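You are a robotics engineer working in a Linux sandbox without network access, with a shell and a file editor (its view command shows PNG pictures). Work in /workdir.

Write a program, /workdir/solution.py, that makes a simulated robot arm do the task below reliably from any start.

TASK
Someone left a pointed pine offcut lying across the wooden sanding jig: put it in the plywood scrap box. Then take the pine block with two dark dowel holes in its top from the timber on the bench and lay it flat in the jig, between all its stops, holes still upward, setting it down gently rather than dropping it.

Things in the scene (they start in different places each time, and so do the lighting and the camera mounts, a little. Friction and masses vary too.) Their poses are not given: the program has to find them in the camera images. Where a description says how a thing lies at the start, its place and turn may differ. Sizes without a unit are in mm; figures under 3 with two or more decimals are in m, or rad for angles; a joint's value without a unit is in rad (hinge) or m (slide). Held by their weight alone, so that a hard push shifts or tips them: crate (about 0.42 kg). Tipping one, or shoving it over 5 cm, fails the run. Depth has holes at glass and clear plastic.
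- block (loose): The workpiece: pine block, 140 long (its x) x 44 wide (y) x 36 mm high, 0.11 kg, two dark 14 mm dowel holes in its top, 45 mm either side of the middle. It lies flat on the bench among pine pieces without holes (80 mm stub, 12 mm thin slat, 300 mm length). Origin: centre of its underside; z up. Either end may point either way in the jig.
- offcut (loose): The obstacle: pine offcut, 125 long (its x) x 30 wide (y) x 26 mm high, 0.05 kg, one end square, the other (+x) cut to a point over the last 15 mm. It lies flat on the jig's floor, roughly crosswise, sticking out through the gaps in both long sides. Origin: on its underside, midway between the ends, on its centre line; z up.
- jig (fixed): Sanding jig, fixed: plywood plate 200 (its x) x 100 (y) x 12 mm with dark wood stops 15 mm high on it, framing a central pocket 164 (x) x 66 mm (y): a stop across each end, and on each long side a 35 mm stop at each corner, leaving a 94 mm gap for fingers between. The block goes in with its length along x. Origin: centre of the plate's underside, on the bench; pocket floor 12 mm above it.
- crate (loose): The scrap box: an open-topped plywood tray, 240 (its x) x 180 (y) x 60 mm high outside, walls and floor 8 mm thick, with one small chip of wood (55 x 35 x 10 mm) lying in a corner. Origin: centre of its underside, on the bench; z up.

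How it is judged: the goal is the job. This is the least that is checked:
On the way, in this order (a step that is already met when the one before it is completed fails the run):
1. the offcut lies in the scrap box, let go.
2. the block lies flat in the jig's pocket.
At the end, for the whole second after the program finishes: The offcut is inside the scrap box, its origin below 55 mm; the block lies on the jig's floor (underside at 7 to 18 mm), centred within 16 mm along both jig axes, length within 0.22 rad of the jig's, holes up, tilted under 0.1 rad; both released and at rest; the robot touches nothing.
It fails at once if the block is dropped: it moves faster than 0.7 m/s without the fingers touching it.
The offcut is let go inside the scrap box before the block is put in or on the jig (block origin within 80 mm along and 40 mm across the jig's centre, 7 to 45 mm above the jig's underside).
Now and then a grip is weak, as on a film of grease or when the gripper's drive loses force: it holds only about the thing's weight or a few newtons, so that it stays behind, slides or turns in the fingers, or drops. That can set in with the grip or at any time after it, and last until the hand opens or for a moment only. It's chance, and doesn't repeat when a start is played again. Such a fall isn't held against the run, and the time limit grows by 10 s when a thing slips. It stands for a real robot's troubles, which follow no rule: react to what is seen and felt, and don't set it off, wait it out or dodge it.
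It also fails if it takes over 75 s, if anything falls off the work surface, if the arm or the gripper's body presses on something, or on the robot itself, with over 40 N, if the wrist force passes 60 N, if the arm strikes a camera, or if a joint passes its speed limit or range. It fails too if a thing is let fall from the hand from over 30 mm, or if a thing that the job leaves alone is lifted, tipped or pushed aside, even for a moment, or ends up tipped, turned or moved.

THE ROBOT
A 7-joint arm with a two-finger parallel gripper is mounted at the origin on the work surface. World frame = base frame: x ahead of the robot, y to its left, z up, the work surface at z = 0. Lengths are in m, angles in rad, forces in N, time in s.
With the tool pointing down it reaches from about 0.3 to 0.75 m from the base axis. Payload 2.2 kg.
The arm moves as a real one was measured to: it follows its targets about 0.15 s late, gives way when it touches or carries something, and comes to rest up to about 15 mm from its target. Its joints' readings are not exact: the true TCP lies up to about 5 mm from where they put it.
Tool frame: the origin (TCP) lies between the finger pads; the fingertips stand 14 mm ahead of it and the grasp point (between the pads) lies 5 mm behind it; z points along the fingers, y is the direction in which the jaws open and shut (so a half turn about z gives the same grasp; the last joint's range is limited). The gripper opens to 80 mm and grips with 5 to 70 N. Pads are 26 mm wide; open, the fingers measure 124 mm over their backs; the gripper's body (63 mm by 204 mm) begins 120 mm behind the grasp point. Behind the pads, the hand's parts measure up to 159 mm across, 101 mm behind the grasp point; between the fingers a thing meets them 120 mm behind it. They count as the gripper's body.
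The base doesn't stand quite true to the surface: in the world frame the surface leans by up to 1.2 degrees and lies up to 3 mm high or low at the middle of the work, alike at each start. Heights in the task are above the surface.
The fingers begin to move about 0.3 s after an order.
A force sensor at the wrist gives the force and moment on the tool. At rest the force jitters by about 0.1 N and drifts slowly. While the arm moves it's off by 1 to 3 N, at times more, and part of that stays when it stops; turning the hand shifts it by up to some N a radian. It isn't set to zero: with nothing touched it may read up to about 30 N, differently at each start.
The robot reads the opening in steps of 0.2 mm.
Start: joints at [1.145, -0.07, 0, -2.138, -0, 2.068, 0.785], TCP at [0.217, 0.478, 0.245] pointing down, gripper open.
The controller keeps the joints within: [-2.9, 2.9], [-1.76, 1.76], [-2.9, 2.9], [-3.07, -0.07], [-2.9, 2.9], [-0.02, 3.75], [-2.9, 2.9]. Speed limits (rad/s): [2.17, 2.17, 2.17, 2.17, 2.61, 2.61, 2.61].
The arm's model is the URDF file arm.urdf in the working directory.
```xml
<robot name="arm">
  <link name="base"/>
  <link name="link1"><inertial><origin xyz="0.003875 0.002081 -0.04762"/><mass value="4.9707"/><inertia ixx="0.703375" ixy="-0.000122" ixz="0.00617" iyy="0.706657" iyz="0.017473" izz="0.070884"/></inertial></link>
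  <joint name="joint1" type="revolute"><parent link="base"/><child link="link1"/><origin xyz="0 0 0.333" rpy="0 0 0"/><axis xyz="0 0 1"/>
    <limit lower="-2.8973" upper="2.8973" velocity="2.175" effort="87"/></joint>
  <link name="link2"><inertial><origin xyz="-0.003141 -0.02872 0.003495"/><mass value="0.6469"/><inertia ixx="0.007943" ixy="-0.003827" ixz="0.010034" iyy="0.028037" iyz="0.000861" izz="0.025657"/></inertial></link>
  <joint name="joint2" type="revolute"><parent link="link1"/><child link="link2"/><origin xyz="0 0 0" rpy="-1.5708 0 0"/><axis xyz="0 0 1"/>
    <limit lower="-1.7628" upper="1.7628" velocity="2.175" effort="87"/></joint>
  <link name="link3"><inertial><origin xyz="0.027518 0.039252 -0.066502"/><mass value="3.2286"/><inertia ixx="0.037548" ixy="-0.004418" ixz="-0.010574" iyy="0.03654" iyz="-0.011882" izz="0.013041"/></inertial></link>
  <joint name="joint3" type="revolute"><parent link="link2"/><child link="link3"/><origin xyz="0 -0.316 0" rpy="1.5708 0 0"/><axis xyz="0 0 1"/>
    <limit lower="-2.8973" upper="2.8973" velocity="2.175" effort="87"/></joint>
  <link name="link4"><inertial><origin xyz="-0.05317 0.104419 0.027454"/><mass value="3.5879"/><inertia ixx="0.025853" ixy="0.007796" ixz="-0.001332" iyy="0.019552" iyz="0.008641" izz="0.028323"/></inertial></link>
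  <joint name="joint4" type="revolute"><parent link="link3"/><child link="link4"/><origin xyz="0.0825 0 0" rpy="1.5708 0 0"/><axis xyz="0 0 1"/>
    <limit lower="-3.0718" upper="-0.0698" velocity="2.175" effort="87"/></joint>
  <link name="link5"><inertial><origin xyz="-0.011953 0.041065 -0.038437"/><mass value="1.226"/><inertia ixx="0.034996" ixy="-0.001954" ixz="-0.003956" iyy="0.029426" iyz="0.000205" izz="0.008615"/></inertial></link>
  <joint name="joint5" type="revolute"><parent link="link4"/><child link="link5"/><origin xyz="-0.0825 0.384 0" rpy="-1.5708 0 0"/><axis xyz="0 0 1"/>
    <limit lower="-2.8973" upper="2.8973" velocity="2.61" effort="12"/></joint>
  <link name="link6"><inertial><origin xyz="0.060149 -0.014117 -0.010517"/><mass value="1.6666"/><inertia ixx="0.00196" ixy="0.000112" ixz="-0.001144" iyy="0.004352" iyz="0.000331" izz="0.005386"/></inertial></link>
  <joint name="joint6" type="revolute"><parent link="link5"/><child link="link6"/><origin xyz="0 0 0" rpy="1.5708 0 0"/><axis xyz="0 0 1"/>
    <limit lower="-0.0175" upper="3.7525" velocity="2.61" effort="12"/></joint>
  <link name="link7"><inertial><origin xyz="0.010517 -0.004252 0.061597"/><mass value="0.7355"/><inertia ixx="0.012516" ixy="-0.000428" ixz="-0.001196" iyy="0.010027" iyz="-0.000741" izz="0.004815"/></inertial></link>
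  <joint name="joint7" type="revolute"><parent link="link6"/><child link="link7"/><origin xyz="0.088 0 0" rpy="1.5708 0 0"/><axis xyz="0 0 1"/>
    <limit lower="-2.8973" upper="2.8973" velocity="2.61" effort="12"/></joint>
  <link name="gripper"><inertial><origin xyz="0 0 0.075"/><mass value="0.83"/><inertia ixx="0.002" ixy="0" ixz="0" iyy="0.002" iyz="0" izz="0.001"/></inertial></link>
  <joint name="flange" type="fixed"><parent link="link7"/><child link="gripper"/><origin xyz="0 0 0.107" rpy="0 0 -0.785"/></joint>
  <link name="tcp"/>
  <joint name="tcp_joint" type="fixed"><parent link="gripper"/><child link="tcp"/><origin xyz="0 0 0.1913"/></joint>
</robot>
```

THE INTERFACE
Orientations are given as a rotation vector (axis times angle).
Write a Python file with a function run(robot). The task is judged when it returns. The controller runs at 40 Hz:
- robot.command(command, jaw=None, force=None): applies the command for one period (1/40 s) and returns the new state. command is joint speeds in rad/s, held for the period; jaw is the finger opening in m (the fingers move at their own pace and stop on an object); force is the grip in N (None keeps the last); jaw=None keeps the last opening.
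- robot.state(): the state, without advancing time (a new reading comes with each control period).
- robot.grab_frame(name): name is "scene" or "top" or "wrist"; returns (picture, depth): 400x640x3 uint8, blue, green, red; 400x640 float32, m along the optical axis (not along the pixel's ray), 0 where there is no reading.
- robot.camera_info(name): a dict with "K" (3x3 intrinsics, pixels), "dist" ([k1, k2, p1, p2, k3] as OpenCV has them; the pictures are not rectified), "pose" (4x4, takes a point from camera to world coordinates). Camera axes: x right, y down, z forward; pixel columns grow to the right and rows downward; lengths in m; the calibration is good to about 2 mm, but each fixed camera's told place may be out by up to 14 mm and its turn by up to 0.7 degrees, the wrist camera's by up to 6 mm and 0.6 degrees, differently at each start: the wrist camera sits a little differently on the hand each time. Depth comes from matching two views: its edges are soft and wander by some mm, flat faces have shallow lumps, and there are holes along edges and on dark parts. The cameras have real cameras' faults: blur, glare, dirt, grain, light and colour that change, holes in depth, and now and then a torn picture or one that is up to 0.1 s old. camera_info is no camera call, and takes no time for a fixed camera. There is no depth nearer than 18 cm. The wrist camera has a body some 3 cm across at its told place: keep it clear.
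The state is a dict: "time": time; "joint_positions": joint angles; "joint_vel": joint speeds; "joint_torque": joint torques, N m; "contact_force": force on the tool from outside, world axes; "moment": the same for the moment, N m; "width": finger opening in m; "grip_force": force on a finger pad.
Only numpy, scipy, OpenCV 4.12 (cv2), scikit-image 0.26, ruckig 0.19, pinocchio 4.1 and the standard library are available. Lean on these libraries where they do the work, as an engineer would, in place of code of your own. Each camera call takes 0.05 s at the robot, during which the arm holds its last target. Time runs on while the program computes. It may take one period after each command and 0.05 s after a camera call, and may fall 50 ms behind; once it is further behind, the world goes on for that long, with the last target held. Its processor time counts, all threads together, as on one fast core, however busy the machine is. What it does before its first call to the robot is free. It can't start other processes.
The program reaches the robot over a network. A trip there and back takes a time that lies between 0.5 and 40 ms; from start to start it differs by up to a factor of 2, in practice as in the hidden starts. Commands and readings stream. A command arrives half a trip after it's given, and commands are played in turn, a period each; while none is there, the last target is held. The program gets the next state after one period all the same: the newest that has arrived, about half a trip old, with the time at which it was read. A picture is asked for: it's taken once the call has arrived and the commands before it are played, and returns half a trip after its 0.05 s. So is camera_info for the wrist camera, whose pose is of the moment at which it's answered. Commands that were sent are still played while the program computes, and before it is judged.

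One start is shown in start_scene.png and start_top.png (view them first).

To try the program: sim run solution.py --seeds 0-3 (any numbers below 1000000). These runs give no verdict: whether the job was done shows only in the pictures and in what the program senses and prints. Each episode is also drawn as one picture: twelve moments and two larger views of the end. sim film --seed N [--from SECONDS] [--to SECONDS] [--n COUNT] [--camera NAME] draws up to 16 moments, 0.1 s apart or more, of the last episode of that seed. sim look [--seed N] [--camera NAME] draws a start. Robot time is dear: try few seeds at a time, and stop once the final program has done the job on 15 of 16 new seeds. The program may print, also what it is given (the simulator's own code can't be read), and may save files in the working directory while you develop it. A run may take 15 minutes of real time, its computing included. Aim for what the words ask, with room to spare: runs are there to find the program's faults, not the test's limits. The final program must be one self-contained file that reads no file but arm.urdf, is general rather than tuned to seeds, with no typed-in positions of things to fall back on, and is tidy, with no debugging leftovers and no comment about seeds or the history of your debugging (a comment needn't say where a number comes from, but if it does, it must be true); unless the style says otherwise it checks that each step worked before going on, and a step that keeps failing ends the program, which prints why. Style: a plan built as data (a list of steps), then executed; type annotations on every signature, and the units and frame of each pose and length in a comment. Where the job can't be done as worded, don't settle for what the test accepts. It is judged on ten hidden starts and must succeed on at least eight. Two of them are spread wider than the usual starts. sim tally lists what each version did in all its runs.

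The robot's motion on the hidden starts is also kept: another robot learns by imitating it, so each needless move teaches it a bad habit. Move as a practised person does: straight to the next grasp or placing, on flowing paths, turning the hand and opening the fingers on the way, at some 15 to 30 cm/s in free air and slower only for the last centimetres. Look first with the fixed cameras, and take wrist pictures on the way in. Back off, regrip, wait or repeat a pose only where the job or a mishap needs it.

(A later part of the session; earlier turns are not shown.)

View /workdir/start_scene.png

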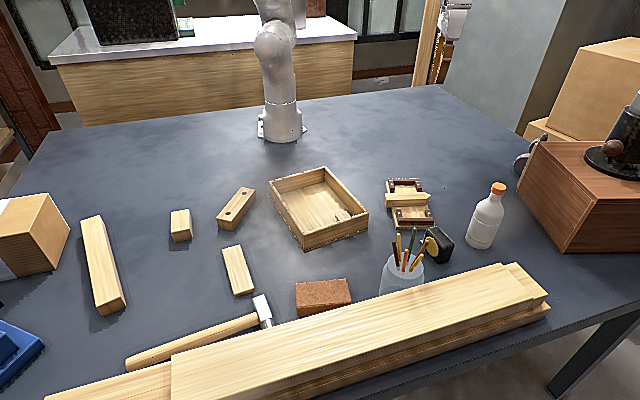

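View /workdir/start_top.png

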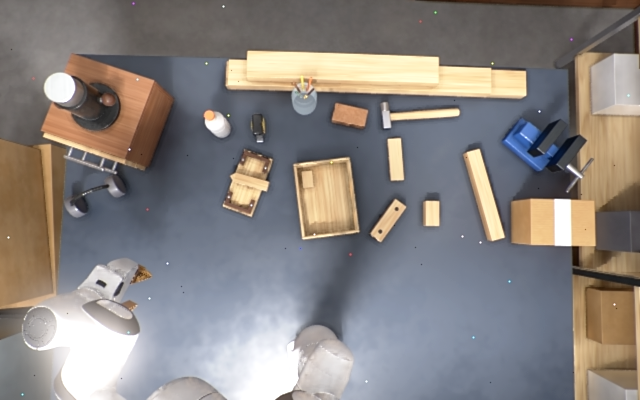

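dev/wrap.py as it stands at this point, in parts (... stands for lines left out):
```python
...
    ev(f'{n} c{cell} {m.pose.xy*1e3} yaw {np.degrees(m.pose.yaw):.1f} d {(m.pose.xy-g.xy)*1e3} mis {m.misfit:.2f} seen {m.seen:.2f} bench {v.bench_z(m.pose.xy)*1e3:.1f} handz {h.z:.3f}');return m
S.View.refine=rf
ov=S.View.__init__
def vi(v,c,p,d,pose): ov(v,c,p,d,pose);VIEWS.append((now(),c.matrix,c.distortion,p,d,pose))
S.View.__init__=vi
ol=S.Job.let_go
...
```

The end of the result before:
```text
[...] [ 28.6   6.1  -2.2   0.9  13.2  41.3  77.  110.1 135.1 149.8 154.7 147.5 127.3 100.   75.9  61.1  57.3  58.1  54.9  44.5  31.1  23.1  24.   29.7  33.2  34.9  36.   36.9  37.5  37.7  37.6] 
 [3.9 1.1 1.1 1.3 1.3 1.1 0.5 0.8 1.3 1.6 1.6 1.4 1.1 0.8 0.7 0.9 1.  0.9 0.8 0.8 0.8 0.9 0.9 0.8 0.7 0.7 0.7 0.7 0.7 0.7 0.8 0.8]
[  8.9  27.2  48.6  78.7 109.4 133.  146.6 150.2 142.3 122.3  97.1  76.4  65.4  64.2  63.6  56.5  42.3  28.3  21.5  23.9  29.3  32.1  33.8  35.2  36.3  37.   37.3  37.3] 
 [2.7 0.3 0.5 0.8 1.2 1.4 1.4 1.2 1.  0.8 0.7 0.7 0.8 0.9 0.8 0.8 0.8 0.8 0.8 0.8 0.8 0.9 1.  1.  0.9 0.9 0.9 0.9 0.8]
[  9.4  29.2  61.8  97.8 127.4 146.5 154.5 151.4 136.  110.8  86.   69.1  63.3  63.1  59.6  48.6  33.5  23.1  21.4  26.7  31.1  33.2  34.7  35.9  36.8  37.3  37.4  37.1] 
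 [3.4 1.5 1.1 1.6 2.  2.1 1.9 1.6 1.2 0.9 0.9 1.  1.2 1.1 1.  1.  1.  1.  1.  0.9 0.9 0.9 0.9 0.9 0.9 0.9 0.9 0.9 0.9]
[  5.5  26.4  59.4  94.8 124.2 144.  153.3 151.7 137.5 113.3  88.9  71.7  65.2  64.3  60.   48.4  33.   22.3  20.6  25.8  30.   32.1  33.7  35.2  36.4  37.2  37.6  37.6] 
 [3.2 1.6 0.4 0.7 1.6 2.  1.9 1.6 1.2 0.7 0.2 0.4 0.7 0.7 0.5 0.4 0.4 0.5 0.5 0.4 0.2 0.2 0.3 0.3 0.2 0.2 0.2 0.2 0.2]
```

```bash
cd /workdir; python3 - <<'E'
s=open('solution.py').read()
def rep(a,b):
    global s
    assert s.count(a)==1,a
    s=s.replace(a,b)
rep("LAG = 0.13","LAG = 0.145");rep("TRIM_RATE = 2.0","TRIM_RATE = 1.5")
rep("0.27, 0.20, 0.15, 0.04","0.27, 0.20, 0.15, 0.035")
rep('''    def aim(self, goal: list[float], speed: list[float]) -> None:
        self.input.target_position, self.input.max_velocity = goal, speed
''','''    def aim(self, goal: list[float], speed: list[float], arrival: float = 0.0) -> None:
        """Head for goal within the speed limits, to get there at the velocity arrival."""
        self.input.target_position, self.input.max_velocity = goal, speed
        self.input.target_velocity = [arrival] * len(goal)
''')
a=s.index("    def lower(");b=s.index("    def grasp_at")
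s=s[:a]+'''    def lower(self, slow_z: float, end_z: float, stop: Callable[[], bool]) -> None:
        """Go down briskly to TCP slow_z and creep on toward end_z (m, world) until stop() holds."""
        arm = self.arm
        if arm.vertical.position[0] > slow_z + 0.006:
            arm.vertical.aim([slow_z], [APPROACH_SPEED], -TOUCH_SPEED)
            arm.run_until(lambda: arm.vertical.position[0] <= slow_z or stop())
        arm.aim_z(end_z, TOUCH_SPEED)
        arm.run_until(stop, (arm.vertical.position[0] - end_z) / TOUCH_SPEED + 0.6)

'''+s[b:]
rep("self.lower(z, lambda: arm.hand.z < z + 0.007 or","arm.zero_force()\n        self.lower(z + 0.015, z, lambda: arm.hand.z < z + 0.007 or")
rep('''        if not self.lower(z - 0.012, landed) and arm.hand.z > z + 0.007 and not arm.pressing:
            raise StepFailed(f"the {part.name} did not come down")
''','''        arm.zero_force()
        self.lower(z + 0.016, z - 0.015, landed)
''')
rep('''    @property
    def distance_left''','''    def zero_force(self) -> None:
        """Take the present force reading as that of free air."""
        self.rest_force = self.state["contact_force"].copy()

    @property
    def distance_left''')
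a=s.index("    def recover(");b=s.index("@dataclass(frozen=True)\nclass Step:")
s=s[:a].rstrip()+"\n\n\n"+s[b:]
rep('''    def relocate(self''','''    def free_hand(self, part: Part) -> None:
        """After a failed step: stop, put the part down if it is still held, and open the jaws."""
        arm = self.arm
        arm.pressing = True
        if self.held:
            arm.aim(arm.hand.xy, arm.hand.yaw)
            if arm.state["width"] > part.width - 0.006:
                floor = self.bench(arm.hand.xy) + TIP_GAP + TIP
                self.lower(arm.hand.z, floor, lambda: arm.push[2] > 2 * TOUCH_FORCE)
            self.poses[part.name] = arm.hand
        self.let_go(part)

    def relocate(self''')
rep('''        self.poses[part.name], self.held = arm.hand, None
''','''        self.held = None
''')
rep('''        self.let_go(part)
        top =''','''        self.let_go(part)
        self.poses[part.name] = spot
        top =''')
rep('''            self.relocate(part)
''','''            self.free_hand(part)
            self.relocate(part)
''')
rep("job.recover(step.part)","job.lost.add(step.part.name)")
rep('''        picture, depth, tool = self.arm.photograph()
        return View(self.wrist, picture, depth, tool @ self.mount)
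''','''        picture, depth, tool = self.arm.photograph()
        return View(self.wrist, picture, depth, tool @ self.mount, ceiling=tool[2, 3] - TIP - 0.01)
''')
rep('''pose: Array) -> None:
        """pose (4x4) takes camera to world coordinates."""''','''pose: Array, ceiling: float = 1.0) -> None:
        """pose (4x4) takes camera to world coordinates; points above world z = ceiling (m) are left out."""''')
rep("points[inside(points, WORK_AREA, 0.1)]","points[inside(points, WORK_AREA, 0.1) & (points[:, 2] < ceiling)]")
rep('''        picture, depth, tool = shots[-1]
        self.bench = View(self.wrist, picture, depth, tool @ self.mount).bench_z
''','''        picture, depth, tool = shots[-1]
        self.bench = View(self.wrist, picture, depth, tool @ self.mount).bench_z
''')
rep("JAW_GAP = 0.010","JAW_GAP = 0.012")
rep("(hover + 0.075, hover + 0.035, hover + 0.01, hover + 0.01, hover + 0.01)","(hover + 0.08, hover + 0.045, hover + 0.02, hover + 0.01, hover + 0.01)")
rep("LOOK_HEIGHT, SEARCH_HEIGHT = 0.16,","LOOK_HEIGHT, SEARCH_HEIGHT = 0.165,")
open('solution.py','w').write(s)
s=open('dev/wrap.py').read()
s=s.replace("def vi(v,c,p,d,pose): ov(v,c,p,d,pose)","def vi(v,c,p,d,pose,**k): ov(v,c,p,d,pose,**k)")
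open('dev/wrap.py','w').write(s)
E
sim run dev/wrap.py --seeds 1; python3 dev/l.py 1 0 30 4
```

```text
seed 1: ran (20.48 s, 0.07 s of it while the program computed)
  peaks (forces smoothed over 0.04 s; joint_speed as a share of its limit): {'wrist_N': 7.82, 'joint_speed': 0.62}
  printed:
    Done: the offcut is in the scrap box and the block lies in the jig.
    /workdir/data/run_1_7873.pkl [0.002  0.0042]
    1.72 offcut c0.002 [353.8656 418.0185] yaw 105.6 d [ 11.267 -10.626] mis 0.05 seen 0.55 bench 7.5 handz 0.154
    1.79 jig c0.002 [364.1825 412.7384] yaw 22.2 d [ 12.3607 -20.3634] mis 0.05 seen 0.78 bench 7.4 handz 0.143
    2.02 offcut c0.002 [352.6491 417.4071] yaw 102.8 d [-1.2165 -0.6115] mis 0.05 seen 0.51 bench 6.5 handz 0.117
    2.10 jig c0.002 [364.2318 412.28  ] yaw 22.2 d [ 0.0493 -0.4584] mis 0.05 seen 0.71 bench 6.4 handz 0.106
    3.83 held w 28.0 off 0.0 z-under 22.2 xyerr 0.4
    7.00 letgo offcut z-bench 29.3 push [-6.0185 -1.1632 17.897 ] xyerr 0.9
    8.07 offcut c0.002 [570.7195 166.0084] yaw 143.9 d [-1.0444 -0.6475] mis 0.04 seen 0.58 bench 3.3 handz 0.091
    8.07 RESULT offcut [0.4773 1.1323] yaw -0.013 h 8.9
    10.93 block c0.002 [ 529.2604 -367.4218] yaw 131.7 d [-5.0493 -2.6765] mis 0.04 seen 0.60 bench -1.3 handz 0.145
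    11.20 block c0.002 [ 529.5508 -366.547 ] yaw 131.4 d [0.2904 0.8748] mis 0.04 seen 0.58 bench -1.4 handz 0.111
    12.75 held w 42.4 off 0.0 z-under 22.8 xyerr 1.5
    17.82 letgo block z-bench 41.4 push [-0.2274 -2.2606  7.2693] xyerr 1.9
    18.88 block c0.002 [366.4744 410.6913] yaw 201.1 d [ 2.2426 -1.5887] mis 0.03 seen 0.57 bench 7.2 handz 0.097
    18.88 RESULT block [-1.4764  2.3181] yaw -0.019 h 12.8
seed 1 drawn, picture: /workdir/pics/film_15_1.png
1 run
0.39 ref 217 477 244 1.15 | err -0.1 0.0 0.1 -0.4 | z 244.4 v 0.00 | F -0.0 -0.0 -0.0 | w 80.4 g 0 p0 | trim 0 -0 -0 0 -0 0
0.49 ref 218 477 242 1.16 | err -1.9 0.5 2.4 -10.1 | z 244.2 v 0.01 | F 0.0 0.1 0.3 | w 80.4 g 0 p0 | trim 0 -0 -0 0 -0 0
0.59 ref 225 474 233 1.19 | err -7.5 1.8 9.2 -39.8 | z 241.8 v 0.04 | F -0.7 0.3 1.0 | w 80.4 g 0 p0 | trim 0 0 -0 1 -0 1
0.69 ref 236 470 218 1.26 | err -13.9 4.5 15.1 -75.6 | z 233.6 v 0.12 | F -0.9 0.7 0.1 | w 78.4 g 0 p0 | trim 1 -0 -0 1 -1 3
0.79 ref 253 463 203 1.35 | err -19.6 7.4 16.5 -111.2 | z 220.0 v 0.19 | F -0.8 0.7 0.2 | w 69.7 g 0 p0 | trim 1 -0 -1 2 -1 4
0.89 ref 273 455 189 1.47 | err -23.7 9.7 16.1 -137.3 | z 204.9 v 0.24 | F -0.5 0.4 0.1 | w 59.9 g 0 p0 | trim 1 -0 -0 2 -1 4
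0.99 ref 295 447 177 1.58 | err -24.7 10.5 12.8 -144.7 | z 190.2 v 0.26 | F 0.4 0.4 -0.2 | w 54.7 g 0 p0 | trim 1 -0 -0 2 -1 5
1.09 ref 314 440 173 1.69 | err -22.6 9.9 5.4 -133.7 | z 178.4 v 0.25 | F -0.4 1.2 -0.9 | w 54.1 g 0 p0 | trim 1 -0 0 2 -1 5
1.19 ref 328 434 173 1.78 | err -17.7 7.5 0.1 -104.2 | z 172.6 v 0.21 | F 0.5 0.3 -1.5 | w 54.0 g 0 p0 | trim 1 -0 1 2 -1 4
1.29 ref 338 431 173 1.83 | err -11.1 5.2 -0.6 -67.9 | z 171.9 v 0.16 | F 1.4 0.8 0.9 | w 54.0 g 0 p0 | trim 1 -0 2 2 -1 3
1.39 ref 342 429 172 1.85 | err -4.4 3.3 0.7 -32.0 | z 172.5 v 0.10 | F 2.1 1.2 0.0 | w 54.0 g 0 p0 | trim -0 -0 2 1 -0 1
1.49 ref 343 429 166 1.86 | err -0.4 1.5 6.0 -6.9 | z 172.1 v 0.04 | F 1.6 1.4 1.0 | w 54.0 g 0 p0 | trim -1 0 2 1 -0 -1
1.59 ref 343 429 154 1.86 | err -0.4 0.4 14.2 -1.5 | z 168.1 v 0.05 | F 0.2 2.3 0.7 | w 54.0 g 0 p0 | trim -2 0 2 1 0 -4
1.69 ref 343 429 139 1.86 | err -0.5 0.1 18.7 -1.5 | z 157.7 v 0.12 | F 0.6 1.2 0.7 | w 54.0 g 0 p0 | trim -2 0 1 1 0 -5
1.84 ref 343 428 124 1.86 | err -0.9 0.4 12.0 -1.1 | z 136.0 v 0.14 | F 0.5 1.5 -0.1 | w 54.0 g 0 p0 | trim -2 0 1 1 0 -6
1.94 ref 346 425 109 1.85 | err -3.5 3.8 16.0 2.3 | z 125.1 v 0.10 | F 1.5 2.4 0.1 | w 54.0 g 0 p0 | trim -2 0 1 1 0 -6
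2.10 ref 351 421 94 1.85 | err -4.3 4.3 11.7 -1.7 | z 105.9 v 0.14 | F 0.7 1.6 -0.1 | w 54.0 g 0 p0 | trim -1 -0 1 1 0 -6
2.20 ref 354 418 82 1.84 | err -3.2 3.0 12.2 2.3 | z 93.8 v 0.12 | F 1.6 1.3 -1.1 | w 54.0 g 0 p0 | trim -1 -0 2 0 0 -5
2.30 ref 353 418 76 1.81 | err -0.8 2.1 9.6 17.6 | z 85.1 v 0.08 | F -0.2 0.1 -0.4 | w 54.0 g 0 p0 | trim -1 -0 2 0 0 -5
2.40 ref 353 418 75 1.80 | err -0.7 1.6 4.7 16.9 | z 79.3 v 0.05 | F -0.7 -0.3 -0.2 | w 54.0 g 0 p0 | trim -1 -0 2 -0 1 -4
2.50 ref 353 417 74 1.79 | err -1.6 0.5 3.1 1.1 | z 77.0 v 0.03 | F -1.0 -0.1 -0.3 | w 54.0 g 0 p0 | trim -1 -0 2 -0 1 -3
2.60 ref 353 417 69 1.79 | err -2.3 -0.4 6.7 -3.8 | z 76.0 v 0.01 | F -1.4 -0.1 0.2 | w 54.0 g 0 p0 | trim -1 -0 2 0 0 -2
2.70 ref 353 417 62 1.79 | err -2.0 -0.0 10.4 -3.8 | z 72.5 v 0.05 | F -1.2 -0.3 0.9 | w 54.0 g 0 p0 | trim -1 -0 2 1 0 -1
2.80 ref 353 417 57 1.79 | err -1.5 0.5 8.6 -3.8 | z 65.3 v 0.08 | F -1.2 -0.1 0.3 | w 54.0 g 0 p0 | trim -0 -0 1 1 0 0
2.90 ref 353 417 53 1.79 | err -1.1 0.9 5.3 -3.8 | z 58.5 v 0.06 | F -1.4 0.1 -0.5 | w 54.0 g 0 p0 | trim -0 -0 1 1 -0 1
3.00 ref 353 417 50 1.79 | err -1.0 1.1 4.2 -3.8 | z 53.9 v 0.04 | F -1.5 -0.3 -0.3 | w 54.0 g 0 p0 | trim -0 -0 1 1 -0 2
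3.10 ref 353 417 46 1.79 | err -0.8 1.1 4.2 -4.1 | z 50.4 v 0.03 | F -1.3 -0.1 -0.2 | w 54.0 g 0 p0 | trim 0 -1 2 1 -0 2
3.20 ref 353 417 43 1.79 | err -0.5 1.1 4.6 -4.4 | z 47.3 v 0.03 | F -0.7 -0.1 -0.3 | w 54.0 g 0 p0 | trim 0 -1 2 1 -0 3
3.30 ref 353 417 40 1.79 | err -0.3 1.0 3.7 -4.8 | z 44.2 v 0.03 | F -1.2 -0.2 -0.2 | w 54.0 g 0 p0 | trim 0 -1 2 1 -0 4
3.40 ref 353 417 40 1.79 | err -0.3 0.8 1.4 -5.1 | z 41.8 v 0.02 | F -1.1 -0.2 -0.4 | w 54.0 g 0 p0 | trim 0 -1 2 1 -0 4
3.50 ref 353 417 40 1.79 | err -0.4 0.6 1.2 -5.3 | z 41.5 v 0.00 | F -1.1 0.1 -0.3 | w 54.0 g 0 p0 | trim 0 -1 2 1 -0 5
3.60 ref 353 417 40 1.79 | err -0.3 0.5 1.2 -5.4 | z 41.5 v 0.00 | F -1.1 -0.0 -0.3 | w 47.7 g 0 p0 | trim 0 -1 2 1 -0 6
3.70 ref 353 417 40 1.79 | err -0.3 0.5 1.2 -5.5 | z 41.5 v 0.00 | F -1.0 0.0 -0.2 | w 38.2 g 0 p0 | trim 0 -1 2 2 -1 7
3.80 ref 353 417 40 1.79 | err -0.2 0.4 1.2 -5.7 | z 41.5 v 0.00 | F -0.9 0.1 -0.1 | w 28.4 g 18 p0 | trim 0 -1 1 2 -1 8
3.90 ref 353 417 41 1.79 | err -0.2 0.4 0.8 -5.7 | z 41.5 v 0.00 | F -1.2 0.3 -0.2 | w 28.0 g 30 p1 | trim 0 -1 1 2 -1 8
4.00 ref 353 417 45 1.79 | err -0.2 0.4 -3.1 -5.7 | z 41.5 v 0.00 | F -1.1 0.4 -0.4 | w 28.0 g 30 p1 | trim 0 -1 1 2 -1 8
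4.10 ref 353 417 56 1.79 | err 0.1 0.8 -12.5 -5.7 | z 43.2 v 0.03 | F -1.2 0.2 -2.0 | w 28.0 g 30 p1 | trim 0 -1 1 2 -1 8
4.20 ref 353 417 71 1.79 | err 0.2 0.8 -20.1 -5.8 | z 51.1 v 0.10 | F -1.2 -0.5 -1.7 | w 28.0 g 30 p1 | trim 0 -1 1 2 -1 8
4.30 ref 353 417 86 1.79 | err 0.0 0.7 -21.1 -5.8 | z 65.3 v 0.15 | F -0.5 -0.0 -1.0 | w 28.0 g 30 p0 | trim 0 -1 1 2 -1 8
4.40 ref 354 416 96 1.80 | err -1.2 1.9 -15.2 -9.7 | z 81.2 v 0.16 | F -1.3 0.3 0.9 | w 28.0 g 30 p0 | trim 0 -2 2 2 -1 9
4.50 ref 359 410 100 1.82 | err -5.8 6.7 -6.4 -21.1 | z 93.3 v 0.11 | F -1.5 1.0 1.2 | w 28.0 g 30 p0 | trim 1 -2 1 2 -1 10
4.60 ref 371 396 100 1.86 | err -12.1 14.3 -1.2 -40.8 | z 98.6 v 0.11 | F -1.1 1.1 1.1 | w 28.0 g 30 p0 | trim 1 -2 1 1 -0 11
4.70 ref 388 377 100 1.91 | err -17.7 20.7 -0.8 -58.6 | z 99.1 v 0.19 | F -1.2 0.1 -1.1 | w 28.0 g 30 p0 | trim 1 -2 0 1 -0 11
4.80 ref 405 357 100 1.97 | err -20.3 22.8 -1.5 -64.8 | z 98.3 v 0.25 | F -1.5 0.4 -0.1 | w 28.0 g 30 p0 | trim 1 -2 0 1 -0 11
4.90 ref 423 337 100 2.03 | err -20.4 23.1 -1.9 -64.3 | z 97.9 v 0.27 | F -1.3 0.5 -0.8 | w 28.0 g 30 p0 | trim 1 -2 1 2 -1 11
5.00 ref 441 316 100 2.09 | err -20.6 23.0 -1.8 -63.5 | z 98.0 v 0.27 | F -1.8 -0.2 0.0 | w 28.0 g 30 p0 | trim 1 -2 1 2 -1 10
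5.10 ref 459 296 100 2.15 | err -20.6 23.2 -1.0 -63.2 | z 98.9 v 0.27 | F -1.0 1.0 -0.5 | w 28.0 g 30 p0 | trim 1 -2 1 2 -1 10
5.20 ref 476 276 100 2.21 | err -20.3 23.9 -0.2 -63.3 | z 99.5 v 0.27 | F -1.3 0.9 -0.1 | w 28.0 g 30 p0 | trim 1 -2 1 2 -1 9
5.30 ref 494 255 99 2.27 | err -20.5 24.3 -0.0 -63.8 | z 99.4 v 0.27 | F -1.5 0.2 0.0 | w 28.0 g 30 p0 | trim 0 -2 1 2 -1 8
5.40 ref 512 235 99 2.33 | err -20.7 24.5 -0.3 -64.3 | z 99.0 v 0.27 | F -1.5 0.3 -1.2 | w 28.0 g 30 p0 | trim 0 -1 1 2 -0 7
5.50 ref 530 215 99 2.38 | err -20.9 24.7 -0.3 -65.0 | z 98.7 v 0.27 | F -1.3 0.4 -0.4 | w 28.0 g 30 p0 | trim 0 -1 1 1 0 6
5.60 ref 547 195 99 2.44 | err -20.5 24.3 -0.3 -64.2 | z 98.5 v 0.27 | F -1.2 2.0 -1.2 | w 28.0 g 30 p0 | trim -0 -1 1 1 0 6
5.70 ref 561 179 99 2.49 | err -17.3 20.5 -0.2 -53.3 | z 98.5 v 0.26 | F -1.3 0.4 -1.1 | w 28.0 g 30 p0 | trim -0 -1 1 1 0 5
5.80 ref 569 170 98 2.52 | err -10.8 12.9 -0.1 -31.7 | z 98.3 v 0.21 | F -0.1 0.3 -0.8 | w 28.0 g 30 p0 | trim -1 -1 1 1 0 3
5.90 ref 572 167 96 2.52 | err -4.2 4.8 2.0 -10.0 | z 98.0 v 0.12 | F -0.9 0.6 -0.5 | w 28.0 g 30 p0 | trim -1 -0 1 1 0 1
6.00 ref 572 167 88 2.52 | err -1.2 0.5 7.7 0.4 | z 95.9 v 0.05 | F -0.5 -0.5 0.8 | w 28.0 g 30 p0 | trim -2 1 1 1 0 -1
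6.10 ref 572 167 76 2.52 | err -1.5 0.1 14.0 0.6 | z 89.6 v 0.07 | F -0.7 1.2 0.6 | w 28.0 g 30 p0 | trim -2 1 1 2 -0 -3
6.20 ref 572 167 63 2.52 | err -1.4 0.1 16.0 0.6 | z 78.5 v 0.12 | F -1.0 1.3 0.4 | w 28.0 g 30 p0 | trim -2 1 1 2 -1 -4
6.30 ref 572 167 53 2.52 | err -1.4 0.1 12.0 0.6 | z 65.4 v 0.13 | F -0.4 0.5 -1.1 | w 28.0 g 30 p0 | trim -2 1 1 2 -1 -4
6.40 ref 572 167 49 2.52 | err -1.2 0.2 6.1 0.6 | z 55.1 v 0.09 | F -0.6 1.2 -0.7 | w 28.0 g 30 p0 | trim -2 1 1 2 -1 -5
6.50 ref 572 167 45 2.52 | err -1.0 0.3 4.0 0.6 | z 49.5 v 0.05 | F -0.2 0.3 -0.7 | w 28.0 g 30 p0 | trim -2 1 2 2 -1 -5
6.60 ref 572 167 42 2.52 | err -0.9 0.3 4.0 0.6 | z 46.0 v 0.03 | F -0.4 0.9 -0.5 | w 28.0 g 30 p0 | trim -2 1 2 2 -1 -5
6.70 ref 572 167 38 2.52 | err -0.9 0.3 4.6 0.6 | z 43.0 v 0.03 | F -1.0 0.2 0.1 | w 28.0 g 30 p0 | trim -2 1 2 2 -1 -5
6.80 ref 572 167 35 2.52 | err -0.9 0.3 5.0 0.6 | z 40.0 v 0.03 | F -0.6 0.9 -0.7 | w 28.0 g 30 p0 | trim -1 1 2 2 -1 -5
6.90 ref 572 167 31 2.52 | err -0.8 0.3 5.2 0.6 | z 36.7 v 0.03 | F -0.4 0.6 -0.4 | w 28.0 g 30 p0 | trim -1 1 2 2 -1 -5
7.00 ref 572 167 28 2.52 | err -0.9 0.3 5.2 0.6 | z 33.2 v 0.03 | F -6.0 -1.2 17.9 | w 28.0 g 30 p0 | trim -1 1 2 2 -1 -5
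7.10 ref 572 167 25 2.52 | err -0.4 0.4 7.9 0.6 | z 33.2 v 0.00 | F -2.4 0.4 7.1 | w 28.0 g 30 p1 | trim -1 1 2 2 -1 -5
7.20 ref 572 167 27 2.52 | err -0.4 0.4 6.6 0.6 | z 33.2 v 0.00 | F -2.4 0.2 6.5 | w 28.0 g 30 p1 | trim -1 1 2 2 -1 -5
7.30 ref 572 167 30 2.52 | err -0.4 0.4 3.2 0.6 | z 33.3 v 0.00 | F -1.9 0.5 4.1 | w 28.0 g 30 p1 | trim -1 1 2 2 -1 -5
7.40 ref 572 167 32 2.52 | err -0.5 0.4 1.1 0.6 | z 33.3 v 0.00 | F -0.6 0.4 0.1 | w 34.3 g 0 p1 | trim -1 1 2 2 -1 -5
7.50 ref 572 167 32 2.52 | err -0.6 0.3 0.9 0.6 | z 33.2 v 0.00 | F -0.6 0.6 0.2 | w 43.8 g 0 p1 | trim -1 1 2 2 -1 -5
7.60 ref 572 167 35 2.52 | err -0.6 0.3 -1.9 0.6 | z 33.2 v 0.00 | F -0.5 0.6 0.1 | w 52.1 g 0 p1 | trim -1 1 2 2 -1 -5
7.70 ref 572 167 45 2.52 | err -0.2 0.5 -10.3 0.6 | z 34.3 v 0.02 | F -0.5 0.4 -0.7 | w 53.8 g 0 p1 | trim -1 1 2 2 -1 -5
7.80 ref 572 167 61 2.52 | err -0.0 0.5 -20.0 0.6 | z 41.4 v 0.09 | F -1.0 0.5 -0.5 | w 54.0 g 0 p1 | trim -1 1 2 2 -1 -5
7.90 ref 572 167 81 2.52 | err 0.3 0.6 -24.8 0.6 | z 56.4 v 0.17 | F -0.8 0.7 -0.5 | w 54.0 g 0 p1 | trim -1 1 2 2 -1 -5
8.00 ref 572 167 100 2.52 | err 0.7 0.7 -24.4 0.6 | z 76.0 v 0.20 | F -0.9 1.1 0.4 | w 54.0 g 0 p1 | trim -1 1 2 2 -1 -5
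8.15 ref 572 167 115 2.52 | err 0.5 0.7 -10.6 0.6 | z 104.2 v 0.18 | F -0.0 0.2 1.2 | w 54.0 g 0 p0 | trim -1 1 2 2 -1 -5
8.25 ref 572 165 123 2.52 | err -0.3 1.8 -8.0 1.2 | z 115.0 v 0.09 | F -1.2 0.9 1.0 | w 54.0 g 0 p0 | trim -1 1 1 2 -1 -5
8.35 ref 571 159 129 2.52 | err -0.5 7.7 -9.7 3.5 | z 119.6 v 0.04 | F -1.0 1.2 -0.2 | w 54.0 g 0 p0 | trim -1 1 1 2 -1 -6
8.45 ref 570 145 138 2.52 | err 0.9 16.7 -13.5 3.2 | z 124.6 v 0.08 | F 0.0 2.1 -0.9 | w 54.7 g 0 p0 | trim -1 0 1 2 -1 -6
8.55 ref 569 125 150 2.51 | err 2.8 25.4 -16.7 4.1 | z 133.7 v 0.17 | F -0.6 2.5 -0.6 | w 62.5 g 0 p0 | trim -1 -0 2 2 -1 -5
8.65 ref 567 100 162 2.49 | err 3.7 31.2 -15.0 6.0 | z 146.5 v 0.25 | F -0.7 1.9 0.1 | w 67.3 g 0 p0 | trim -1 -0 2 2 -1 -4
8.75 ref 565 73 167 2.48 | err 3.5 32.8 -8.4 7.2 | z 158.8 v 0.29 | F -0.0 0.9 0.9 | w 68.0 g 0 p0 | trim -2 -1 2 2 -0 -3
8.85 ref 563 46 168 2.47 | err 3.0 32.6 -2.0 8.3 | z 165.9 v 0.28 | F 0.1 -0.0 1.4 | w 68.0 g 0 p0 | trim -2 -1 1 2 -0 -2
8.95 ref 561 19 168 2.46 | err 2.2 32.8 -0.5 9.6 | z 167.5 v 0.27 | F -1.2 0.8 -0.2 | w 68.0 g 0 p0 | trim -2 -1 1 2 -0 -1
9.05 ref 559 -8 168 2.45 | err 1.5 33.1 -0.9 11.0 | z 167.0 v 0.27 | F 0.4 0.6 -0.4 | w 68.0 g 0 p0 | trim -2 -0 1 2 -0 -1
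9.15 ref 558 -35 168 2.43 | err 1.3 33.4 -1.4 12.1 | z 166.5 v 0.27 | F -0.4 0.7 0.7 | w 68.0 g 0 p0 | trim -2 -0 1 2 -1 0
9.25 ref 556 -62 168 2.42 | err 1.6 33.5 -1.6 13.0 | z 166.3 v 0.27 | F 0.7 0.9 0.4 | w 68.0 g 0 p0 | trim -1 -0 1 2 -2 0
9.35 ref 554 -89 168 2.41 | err 1.5 33.6 -1.6 13.6 | z 166.4 v 0.27 | F -0.9 -0.0 0.0 | w 68.0 g 0 p0 | trim -1 -0 1 2 -2 1
9.45 ref 552 -116 168 2.40 | err 1.4 33.7 -0.8 14.3 | z 167.1 v 0.27 | F -1.0 1.3 -0.1 | w 68.0 g 0 p0 | trim -1 -0 1 2 -3 1
9.55 ref 550 -143 168 2.39 | err 2.1 33.8 -0.0 14.9 | z 167.9 v 0.27 | F 0.0 1.2 0.7 | w 68.0 g 0 p0 | trim -1 -0 1 2 -3 1
9.65 ref 548 -170 168 2.37 | err 2.7 33.9 0.0 15.3 | z 168.0 v 0.27 | F -0.1 -0.0 0.2 | w 68.0 g 0 p0 | trim -1 0 1 2 -3 1
9.75 ref 546 -197 168 2.36 | err 2.8 34.1 -0.3 15.6 | z 167.7 v 0.27 | F -0.5 0.7 0.9 | w 68.0 g 0 p0 | trim -1 0 1 2 -3 2
9.85 ref 544 -224 168 2.35 | err 2.8 34.2 -0.4 15.9 | z 167.5 v 0.27 | F -0.3 0.2 0.7 | w 68.0 g 0 p0 | trim -1 0 1 2 -2 2
9.95 ref 542 -251 168 2.34 | err 2.9 34.3 -0.4 16.0 | z 167.6 v 0.27 | F -0.3 0.5 -0.4 | w 68.0 g 0 p0 | trim -1 0 1 2 -2 2
10.05 ref 540 -278 168 2.32 | err 2.8 34.4 -0.2 16.1 | z 167.7 v 0.27 | F 1.1 0.8 1.0 | w 68.0 g 0 p0 | trim -1 0 1 2 -2 2
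10.15 ref 539 -304 168 2.31 | err 2.8 34.4 -0.0 16.2 | z 167.9 v 0.27 | F -0.2 0.2 1.4 | w 68.0 g 0 p0 | trim -1 0 1 2 -2 2
10.25 ref 537 -329 168 2.30 | err 2.6 32.2 0.1 15.2 | z 168.0 v 0.27 | F 0.0 0.2 0.9 | w 68.0 g 0 p0 | trim -1 0 1 2 -2 2
10.35 ref 536 -348 168 2.29 | err 2.0 25.9 0.1 12.4 | z 168.1 v 0.24 | F 0.2 -0.9 0.5 | w 68.0 g 0 p0 | trim -1 0 1 2 -2 2
10.45 ref 535 -359 168 2.29 | err 1.2 17.4 -0.0 8.7 | z 167.9 v 0.19 | F -0.3 -0.7 1.2 | w 68.0 g 0 p0 | trim -1 1 1 2 -2 2
10.55 ref 534 -364 168 2.29 | err 0.4 8.9 0.2 4.9 | z 167.8 v 0.12 | F -0.5 -1.4 -0.4 | w 68.0 g 0 p0 | trim -1 1 1 2 -2 2
10.65 ref 534 -365 164 2.28 | err -0.1 3.1 3.7 1.7 | z 167.4 v 0.05 | F -0.1 -0.8 0.4 | w 68.0 g 0 p0 | trim -1 2 1 2 -2 2
10.75 ref 534 -365 153 2.28 | err -1.0 2.5 11.4 0.3 | z 164.3 v 0.04 | F -0.1 0.6 0.8 | w 68.0 g 0 p0 | trim -1 2 1 2 -3 3
10.85 ref 534 -365 138 2.28 | err -0.9 2.5 17.2 0.3 | z 155.5 v 0.10 | F -0.7 1.3 1.5 | w 68.0 g 0 p0 | trim -1 2 1 1 -3 3
11.00 ref 534 -365 123 2.29 | err -0.7 2.4 10.9 0.3 | z 134.1 v 0.15 | F -0.5 -0.5 0.3 | w 68.0 g 0 p0 | trim -1 2 0 1 -3 3
11.10 ref 533 -365 108 2.29 | err 1.0 2.8 13.2 -3.3 | z 121.5 v 0.11 | F -0.7 0.2 -0.1 | w 68.0 g 0 p0 | trim -0 2 1 1 -3 3
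11.20 ref 530 -367 93 2.30 | err 3.6 3.7 18.1 -9.3 | z 111.3 v 0.10 | F -0.2 0.5 1.0 | w 68.0 g 0 p0 | trim -1 1 1 2 -3 3
11.35 ref 529 -367 79 2.30 | err 0.8 2.2 14.1 0.8 | z 92.7 v 0.13 | F -0.2 0.1 -1.1 | w 68.0 g 0 p0 | trim -1 1 1 2 -3 3
11.45 ref 530 -367 64 2.29 | err 0.0 1.1 18.3 6.9 | z 81.9 v 0.11 | F 0.1 -0.9 -0.2 | w 68.0 g 0 p0 | trim -1 1 1 2 -3 2
11.55 ref 530 -367 49 2.29 | err -0.2 1.2 19.6 5.0 | z 69.0 v 0.14 | F -0.2 -0.6 0.5 | w 68.0 g 0 p0 | trim -0 1 1 2 -2 1
11.65 ref 530 -367 40 2.29 | err -0.4 1.3 14.4 4.8 | z 54.4 v 0.15 | F -0.3 -1.0 -0.9 | w 68.0 g 0 p0 | trim -0 0 1 2 -2 1
11.75 ref 530 -367 36 2.29 | err -0.3 1.2 7.1 4.8 | z 42.7 v 0.10 | F -0.0 -0.6 -1.4 | w 68.0 g 0 p0 | trim -0 0 1 2 -2 0
11.85 ref 530 -367 32 2.29 | err -0.4 1.2 4.2 4.8 | z 36.3 v 0.05 | F -0.5 -0.9 -0.3 | w 68.0 g 0 p0 | trim -0 0 2 2 -2 -0
11.95 ref 530 -367 29 2.29 | err -0.4 1.3 4.2 4.8 | z 32.8 v 0.03 | F -0.0 -1.0 -0.4 | w 68.0 g 0 p0 | trim -0 -0 2 2 -2 -1
12.05 ref 530 -367 25 2.29 | err -0.3 1.2 5.0 4.8 | z 30.1 v 0.03 | F 0.0 -1.0 -0.4 | w 68.0 g 0 p0 | trim -0 -0 2 2 -2 -2
12.15 ref 530 -367 22 2.29 | err -0.3 1.2 5.6 4.8 | z 27.3 v 0.03 | F -0.2 -0.7 -0.5 | w 68.0 g 0 p0 | trim -0 -1 2 2 -3 -3
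12.25 ref 530 -367 20 2.29 | err -0.4 1.3 3.7 4.8 | z 24.1 v 0.03 | F -0.3 -0.4 -0.5 | w 68.0 g 0 p0 | trim -0 -1 2 2 -3 -3
12.35 ref 530 -367 20 2.29 | err -0.7 1.5 1.8 4.8 | z 22.2 v 0.01 | F 0.0 -0.9 -0.9 | w 68.0 g 0 p0 | trim 0 -1 2 2 -3 -4
12.45 ref 530 -367 20 2.29 | err -0.7 1.5 1.8 4.8 | z 22.2 v 0.00 | F -0.2 -0.8 -0.4 | w 68.0 g 0 p0 | trim 0 -1 2 2 -3 -5
12.55 ref 530 -367 20 2.29 | err -0.7 1.5 1.8 4.8 | z 22.2 v 0.00 | F -0.2 -0.7 -0.1 | w 61.8 g 0 p0 | trim 0 -1 2 2 -3 -6
12.65 ref 530 -367 20 2.29 | err -0.8 1.4 1.8 4.6 | z 22.2 v 0.00 | F -0.2 -0.6 0.1 | w 52.2 g 0 p0 | trim 0 -2 1 2 -3 -6
12.75 ref 530 -367 20 2.29 | err -0.9 1.2 1.8 4.3 | z 22.2 v 0.00 | F -0.6 -0.7 -0.1 | w 42.4 g 23 p0 | trim 0 -2 1 2 -4 -7
12.85 ref 530 -367 21 2.29 | err -0.9 1.2 1.0 4.2 | z 22.2 v 0.00 | F -0.2 -0.4 -0.1 | w 42.0 g 30 p1 | trim 0 -2 1 2 -4 -7
12.95 ref 530 -367 27 2.29 | err -0.8 1.1 -4.5 4.2 | z 22.2 v 0.00 | F -0.5 -0.5 -1.0 | w 42.0 g 30 p1 | trim 0 -2 1 2 -4 -7
13.05 ref 530 -367 40 2.29 | err -0.3 0.7 -15.7 4.1 | z 24.1 v 0.03 | F -0.5 -0.4 -2.5 | w 42.0 g 30 p1 | trim 0 -2 1 2 -4 -7
13.15 ref 530 -367 58 2.29 | err 0.2 0.3 -24.6 4.0 | z 33.1 v 0.11 | F -0.5 -0.0 -2.5 | w 42.0 g 30 p1 | trim 0 -2 1 2 -4 -7
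13.25 ref 530 -367 76 2.29 | err 1.1 -0.4 -26.1 4.0 | z 49.6 v 0.18 | F 0.8 0.3 -1.7 | w 42.0 g 30 p1 | trim 0 -2 1 2 -4 -7
13.35 ref 529 -366 89 2.29 | err 2.1 -1.2 -20.4 2.7 | z 68.4 v 0.19 | F 0.5 -1.0 -1.3 | w 42.0 g 30 p0 | trim 0 -2 1 2 -3 -7
13.45 ref 526 -363 95 2.31 | err 4.8 -4.4 -11.1 -12.0 | z 83.4 v 0.13 | F -0.4 -1.4 -0.2 | w 42.0 g 30 p0 | trim -0 -1 1 2 -3 -8
13.55 ref 521 -353 95 2.34 | err 7.3 -12.5 -4.2 -41.0 | z 91.2 v 0.07 | F 0.8 -1.5 -0.3 | w 42.0 g 30 p0 | trim -0 -1 1 2 -3 -6
13.65 ref 516 -336 95 2.38 | err 6.1 -21.6 -2.5 -53.3 | z 92.8 v 0.11 | F 0.3 -2.0 -1.8 | w 42.0 g 30 p0 | trim -1 -0 1 2 -4 -5
13.75 ref 511 -313 95 2.42 | err 6.0 -29.8 -2.6 -54.3 | z 92.8 v 0.18 | F 0.6 -2.3 -1.4 | w 42.0 g 30 p0 | trim -1 0 1 1 -4 -4
13.85 ref 506 -287 95 2.46 | err 6.6 -33.4 -2.7 -53.1 | z 92.7 v 0.25 | F 0.4 -0.8 -3.0 | w 42.0 g 30 p0 | trim -1 0 1 1 -4 -3
13.95 ref 501 -260 95 2.50 | err 7.1 -33.2 -2.3 -52.2 | z 93.0 v 0.27 | F -0.9 0.1 -1.9 | w 42.0 g 30 p0 | trim -1 0 1 1 -4 -3
14.05 ref 496 -234 95 2.54 | err 7.2 -32.6 -1.8 -52.9 | z 93.6 v 0.27 | F -0.1 -1.2 -0.8 | w 42.0 g 30 p0 | trim -1 0 1 1 -4 -3
14.15 ref 491 -207 95 2.57 | err 6.8 -32.5 -1.4 -53.7 | z 94.0 v 0.27 | F 0.7 -0.3 -1.2 | w 42.0 g 30 p0 | trim -1 0 2 1 -4 -3
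14.25 ref 486 -181 95 2.61 | err 6.5 -32.7 -1.1 -52.7 | z 94.2 v 0.27 | F -0.6 -1.1 -0.0 | w 42.0 g 30 p0 | trim -1 0 2 1 -4 -2
14.35 ref 481 -154 95 2.65 | err 6.2 -32.9 -1.0 -51.2 | z 94.4 v 0.27 | F -0.6 -0.3 -1.2 | w 42.0 g 30 p0 | trim -1 0 2 1 -4 -2
14.45 ref 476 -128 95 2.69 | err 6.2 -32.9 -0.9 -51.1 | z 94.4 v 0.27 | F -1.4 1.1 -2.1 | w 42.0 g 30 p0 | trim -1 0 2 1 -4 -2
14.55 ref 471 -102 95 2.73 | err 6.3 -32.9 -0.9 -51.2 | z 94.5 v 0.27 | F -1.0 0.5 -1.9 | w 42.0 g 30 p0 | trim -1 0 2 1 -4 -2
14.65 ref 466 -75 95 2.77 | err 6.4 -32.9 -0.8 -51.4 | z 94.6 v 0.27 | F -0.4 -0.4 -1.6 | w 42.0 g 30 p0 | trim -1 0 2 1 -4 -2
14.75 ref 461 -49 95 2.81 | err 6.4 -33.0 -0.7 -51.6 | z 94.7 v 0.27 | F -0.1 0.0 -2.3 | w 42.0 g 30 p0 | trim -1 -0 2 1 -4 -2
14.85 ref 456 -22 95 2.84 | err 6.4 -33.1 -0.6 -51.8 | z 94.8 v 0.27 | F -0.6 0.3 -0.6 | w 42.0 g 30 p0 | trim -1 -0 3 1 -5 -2
14.95 ref 450 4 95 2.88 | err 6.4 -33.2 -0.5 -52.1 | z 94.8 v 0.27 | F -1.3 -0.5 -2.3 | w 42.0 g 30 p0 | trim -0 -0 3 1 -5 -2
15.05 ref 445 30 95 2.92 | err 6.3 -33.3 -0.5 -52.3 | z 94.9 v 0.27 | F -0.7 0.5 -1.3 | w 42.0 g 30 p0 | trim -0 -0 3 1 -5 -2
15.15 ref 440 57 95 2.96 | err 6.0 -33.4 -0.4 -52.6 | z 95.0 v 0.27 | F -1.0 -0.4 -1.9 | w 42.0 g 30 p0 | trim -0 -0 3 1 -5 -2
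15.25 ref 435 83 95 3.00 | err 5.9 -33.6 -0.3 -52.8 | z 95.1 v 0.27 | F -1.0 0.3 -2.0 | w 42.0 g 30 p0 | trim -0 -0 3 1 -6 -2
15.35 ref 430 110 95 3.04 | err 6.1 -33.7 -0.3 -53.1 | z 95.1 v 0.27 | F 0.4 -0.1 -1.7 | w 42.0 g 30 p0 | trim -0 -0 3 1 -6 -2
15.45 ref 425 136 95 3.08 | err 6.0 -33.9 -0.1 -53.3 | z 95.2 v 0.27 | F -1.7 0.2 -1.5 | w 42.0 g 30 p0 | trim -0 -1 3 1 -7 -2
15.55 ref 420 162 95 3.11 | err 6.0 -34.0 0.3 -53.5 | z 95.6 v 0.27 | F -1.8 0.7 -1.5 | w 42.0 g 30 p0 | trim 0 -1 3 2 -7 -1
15.65 ref 415 189 95 3.15 | err 6.5 -34.0 0.5 -53.7 | z 95.8 v 0.27 | F -1.7 0.8 -1.9 | w 42.0 g 30 p0 | trim 0 -1 3 2 -7 -1
15.75 ref 410 215 95 3.19 | err 7.1 -34.0 0.3 -53.9 | z 95.6 v 0.27 | F -1.1 1.5 -2.9 | w 42.0 g 30 p0 | trim 0 -1 3 2 -7 -1
15.85 ref 405 242 95 3.23 | err 7.5 -33.9 -0.1 -54.1 | z 95.3 v 0.27 | F -1.5 0.5 -1.4 | w 42.0 g 30 p0 | trim -0 -1 3 1 -7 -1
15.95 ref 400 268 95 3.27 | err 7.6 -33.9 -0.3 -54.1 | z 95.1 v 0.27 | F -0.9 0.1 -1.4 | w 42.0 g 30 p0 | trim -0 -1 3 1 -6 -1
16.05 ref 395 295 95 3.31 | err 7.6 -34.0 -0.3 -54.1 | z 95.1 v 0.27 | F -1.6 0.3 -2.4 | w 42.0 g 30 p0 | trim -0 -1 3 1 -6 -0
16.15 ref 390 321 95 3.35 | err 7.5 -34.0 0.3 -54.0 | z 95.3 v 0.27 | F -1.8 0.8 -1.7 | w 42.0 g 30 p0 | trim -0 -1 3 1 -6 -0
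16.25 ref 385 347 92 3.39 | err 7.4 -34.1 2.8 -53.9 | z 95.2 v 0.27 | F -1.7 1.2 -2.1 | w 42.0 g 30 p0 | trim -0 -1 3 0 -5 0
16.35 ref 380 372 90 3.42 | err 7.3 -32.8 3.6 -53.8 | z 93.4 v 0.27 | F -2.2 0.5 -1.4 | w 42.0 g 30 p0 | trim -1 -1 3 0 -5 0
16.45 ref 375 392 90 3.46 | err 7.3 -27.4 1.2 -52.6 | z 90.8 v 0.25 | F -1.4 1.8 -2.3 | w 42.0 g 30 p0 | trim -1 -1 3 0 -5 0
16.55 ref 370 405 90 3.50 | err 7.1 -19.2 0.0 -53.1 | z 89.6 v 0.20 | F -1.8 1.6 -2.3 | w 42.0 g 30 p0 | trim -1 -1 3 -0 -5 1
16.65 ref 365 411 90 3.52 | err 5.9 -10.5 -0.4 -39.2 | z 89.1 v 0.14 | F -1.9 1.7 -1.6 | w 42.0 g 30 p0 | trim -1 -2 3 -0 -5 1
16.75 ref 364 412 90 3.53 | err 2.4 -3.9 -0.5 -16.2 | z 89.1 v 0.07 | F -2.5 2.2 -1.6 | w 42.0 g 30 p0 | trim -1 -2 3 -0 -5 0
16.85 ref 364 412 89 3.53 | err 0.3 -2.1 -0.1 -8.7 | z 89.1 v 0.01 | F 0.1 0.1 -0.0 | w 42.0 g 30 p0 | trim -0 -3 3 -0 -4 -1
16.95 ref 364 412 85 3.53 | err 0.3 -2.1 3.8 -8.7 | z 89.1 v 0.00 | F 0.2 -0.2 0.0 | w 42.0 g 30 p0 | trim -0 -3 3 -0 -4 -0
17.05 ref 364 412 76 3.53 | err -0.1 -2.6 10.9 -8.7 | z 86.9 v 0.03 | F 0.8 -0.3 0.9 | w 42.0 g 30 p0 | trim -0 -2 3 -0 -4 0
17.15 ref 364 412 65 3.53 | err -0.4 -2.9 13.8 -8.7 | z 79.3 v 0.09 | F 1.2 0.2 0.2 | w 42.0 g 30 p0 | trim -0 -2 2 -0 -4 1
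17.25 ref 364 412 58 3.53 | err -0.4 -2.8 10.4 -8.7 | z 68.6 v 0.11 | F 0.4 -0.4 -0.9 | w 42.0 g 30 p0 | trim 0 -2 2 -0 -4 2
17.35 ref 364 412 54 3.53 | err -0.1 -2.5 5.5 -8.7 | z 59.9 v 0.08 | F 0.6 -0.4 -1.7 | w 42.0 g 30 p0 | trim 0 -1 2 -0 -4 4
17.45 ref 364 412 51 3.53 | err 0.1 -2.3 3.8 -8.7 | z 54.8 v 0.04 | F 0.6 -0.0 -0.1 | w 42.0 g 30 p0 | trim 0 -1 3 -0 -4 5
17.55 ref 364 412 47 3.53 | err 0.2 -2.2 3.8 -8.7 | z 51.3 v 0.03 | F 0.8 -0.1 -0.6 | w 42.0 g 30 p0 | trim 0 -1 3 -0 -4 6
17.65 ref 364 412 44 3.53 | err 0.3 -2.1 4.4 -8.7 | z 48.3 v 0.03 | F 0.4 -0.5 -0.3 | w 42.0 g 30 p0 | trim 0 -0 3 -0 -4 8
17.75 ref 364 412 40 3.53 | err 0.4 -2.0 4.9 -8.6 | z 45.3 v 0.03 | F 0.5 0.1 0.1 | w 42.0 g 30 p0 | trim -0 -0 3 -0 -4 9
17.85 ref 364 412 37 3.53 | err 0.4 -1.9 5.7 -8.6 | z 42.6 v 0.02 | F -1.3 -3.9 11.6 | w 42.0 g 30 p1 | trim -0 0 3 -0 -4 10
17.95 ref 364 412 35 3.53 | err 0.6 -1.5 7.7 -8.4 | z 42.7 v 0.00 | F -0.5 -1.8 6.3 | w 42.0 g 30 p1 | trim -0 0 3 -0 -4 10
18.05 ref 364 412 37 3.53 | err 0.6 -1.5 5.5 -8.4 | z 42.7 v 0.00 | F -0.5 -1.9 6.4 | w 42.0 g 30 p1 | trim -0 0 3 -0 -4 10
18.15 ref 364 412 41 3.53 | err 0.6 -1.5 2.2 -8.4 | z 42.8 v 0.00 | F 0.4 -0.6 3.6 | w 42.9 g 13 p1 | trim -0 0 3 -0 -4 10
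18.25 ref 364 412 42 3.53 | err 0.5 -1.4 1.0 -8.1 | z 42.9 v 0.00 | F 0.8 -0.4 1.3 | w 50.5 g 0 p1 | trim -0 0 3 -0 -4 10
18.35 ref 364 412 42 3.53 | err 0.4 -1.3 0.6 -8.0 | z 42.9 v 0.00 | F 0.8 -0.4 1.1 | w 60.2 g 0 p1 | trim -0 0 3 -0 -4 10
18.45 ref 364 412 47 3.53 | err 0.5 -1.2 -3.6 -8.0 | z 43.0 v 0.00 | F 0.4 -0.3 0.8 | w 67.0 g 0 p1 | trim -0 0 3 -0 -4 10
18.55 ref 364 412 58 3.53 | err 0.9 -0.8 -12.6 -8.0 | z 45.8 v 0.04 | F 0.4 -0.3 0.1 | w 67.8 g 0 p1 | trim -0 0 3 -0 -4 10
18.65 ref 364 412 76 3.53 | err 1.2 -0.4 -20.7 -8.0 | z 55.6 v 0.12 | F 0.7 -0.2 -0.7 | w 68.0 g 0 p1 | trim -0 0 3 -0 -4 10
18.75 ref 364 412 96 3.53 | err 1.6 0.1 -23.7 -8.0 | z 72.5 v 0.18 | F 0.6 -0.3 1.3 | w 68.0 g 0 p1 | trim -0 0 3 -0 -4 10
18.85 ref 364 412 114 3.53 | err 1.7 0.2 -21.6 -8.0 | z 92.3 v 0.20 | F 1.2 0.6 1.4 | w 68.0 g 0 p1 | trim -0 0 3 -0 -4 10
19.01 ref 364 412 125 3.53 | err 1.2 -0.4 -6.8 -8.0 | z 118.4 v 0.13 | F 0.5 -0.1 2.4 | w 68.0 g 0 p0 | trim -0 0 2 -0 -4 11
19.11 ref 364 412 129 3.53 | err 0.4 -1.4 -4.5 -7.9 | z 124.5 v 0.04 | F 0.4 -0.6 1.2 | w 68.0 g 0 p0 | trim -0 0 2 -0 -4 12
```

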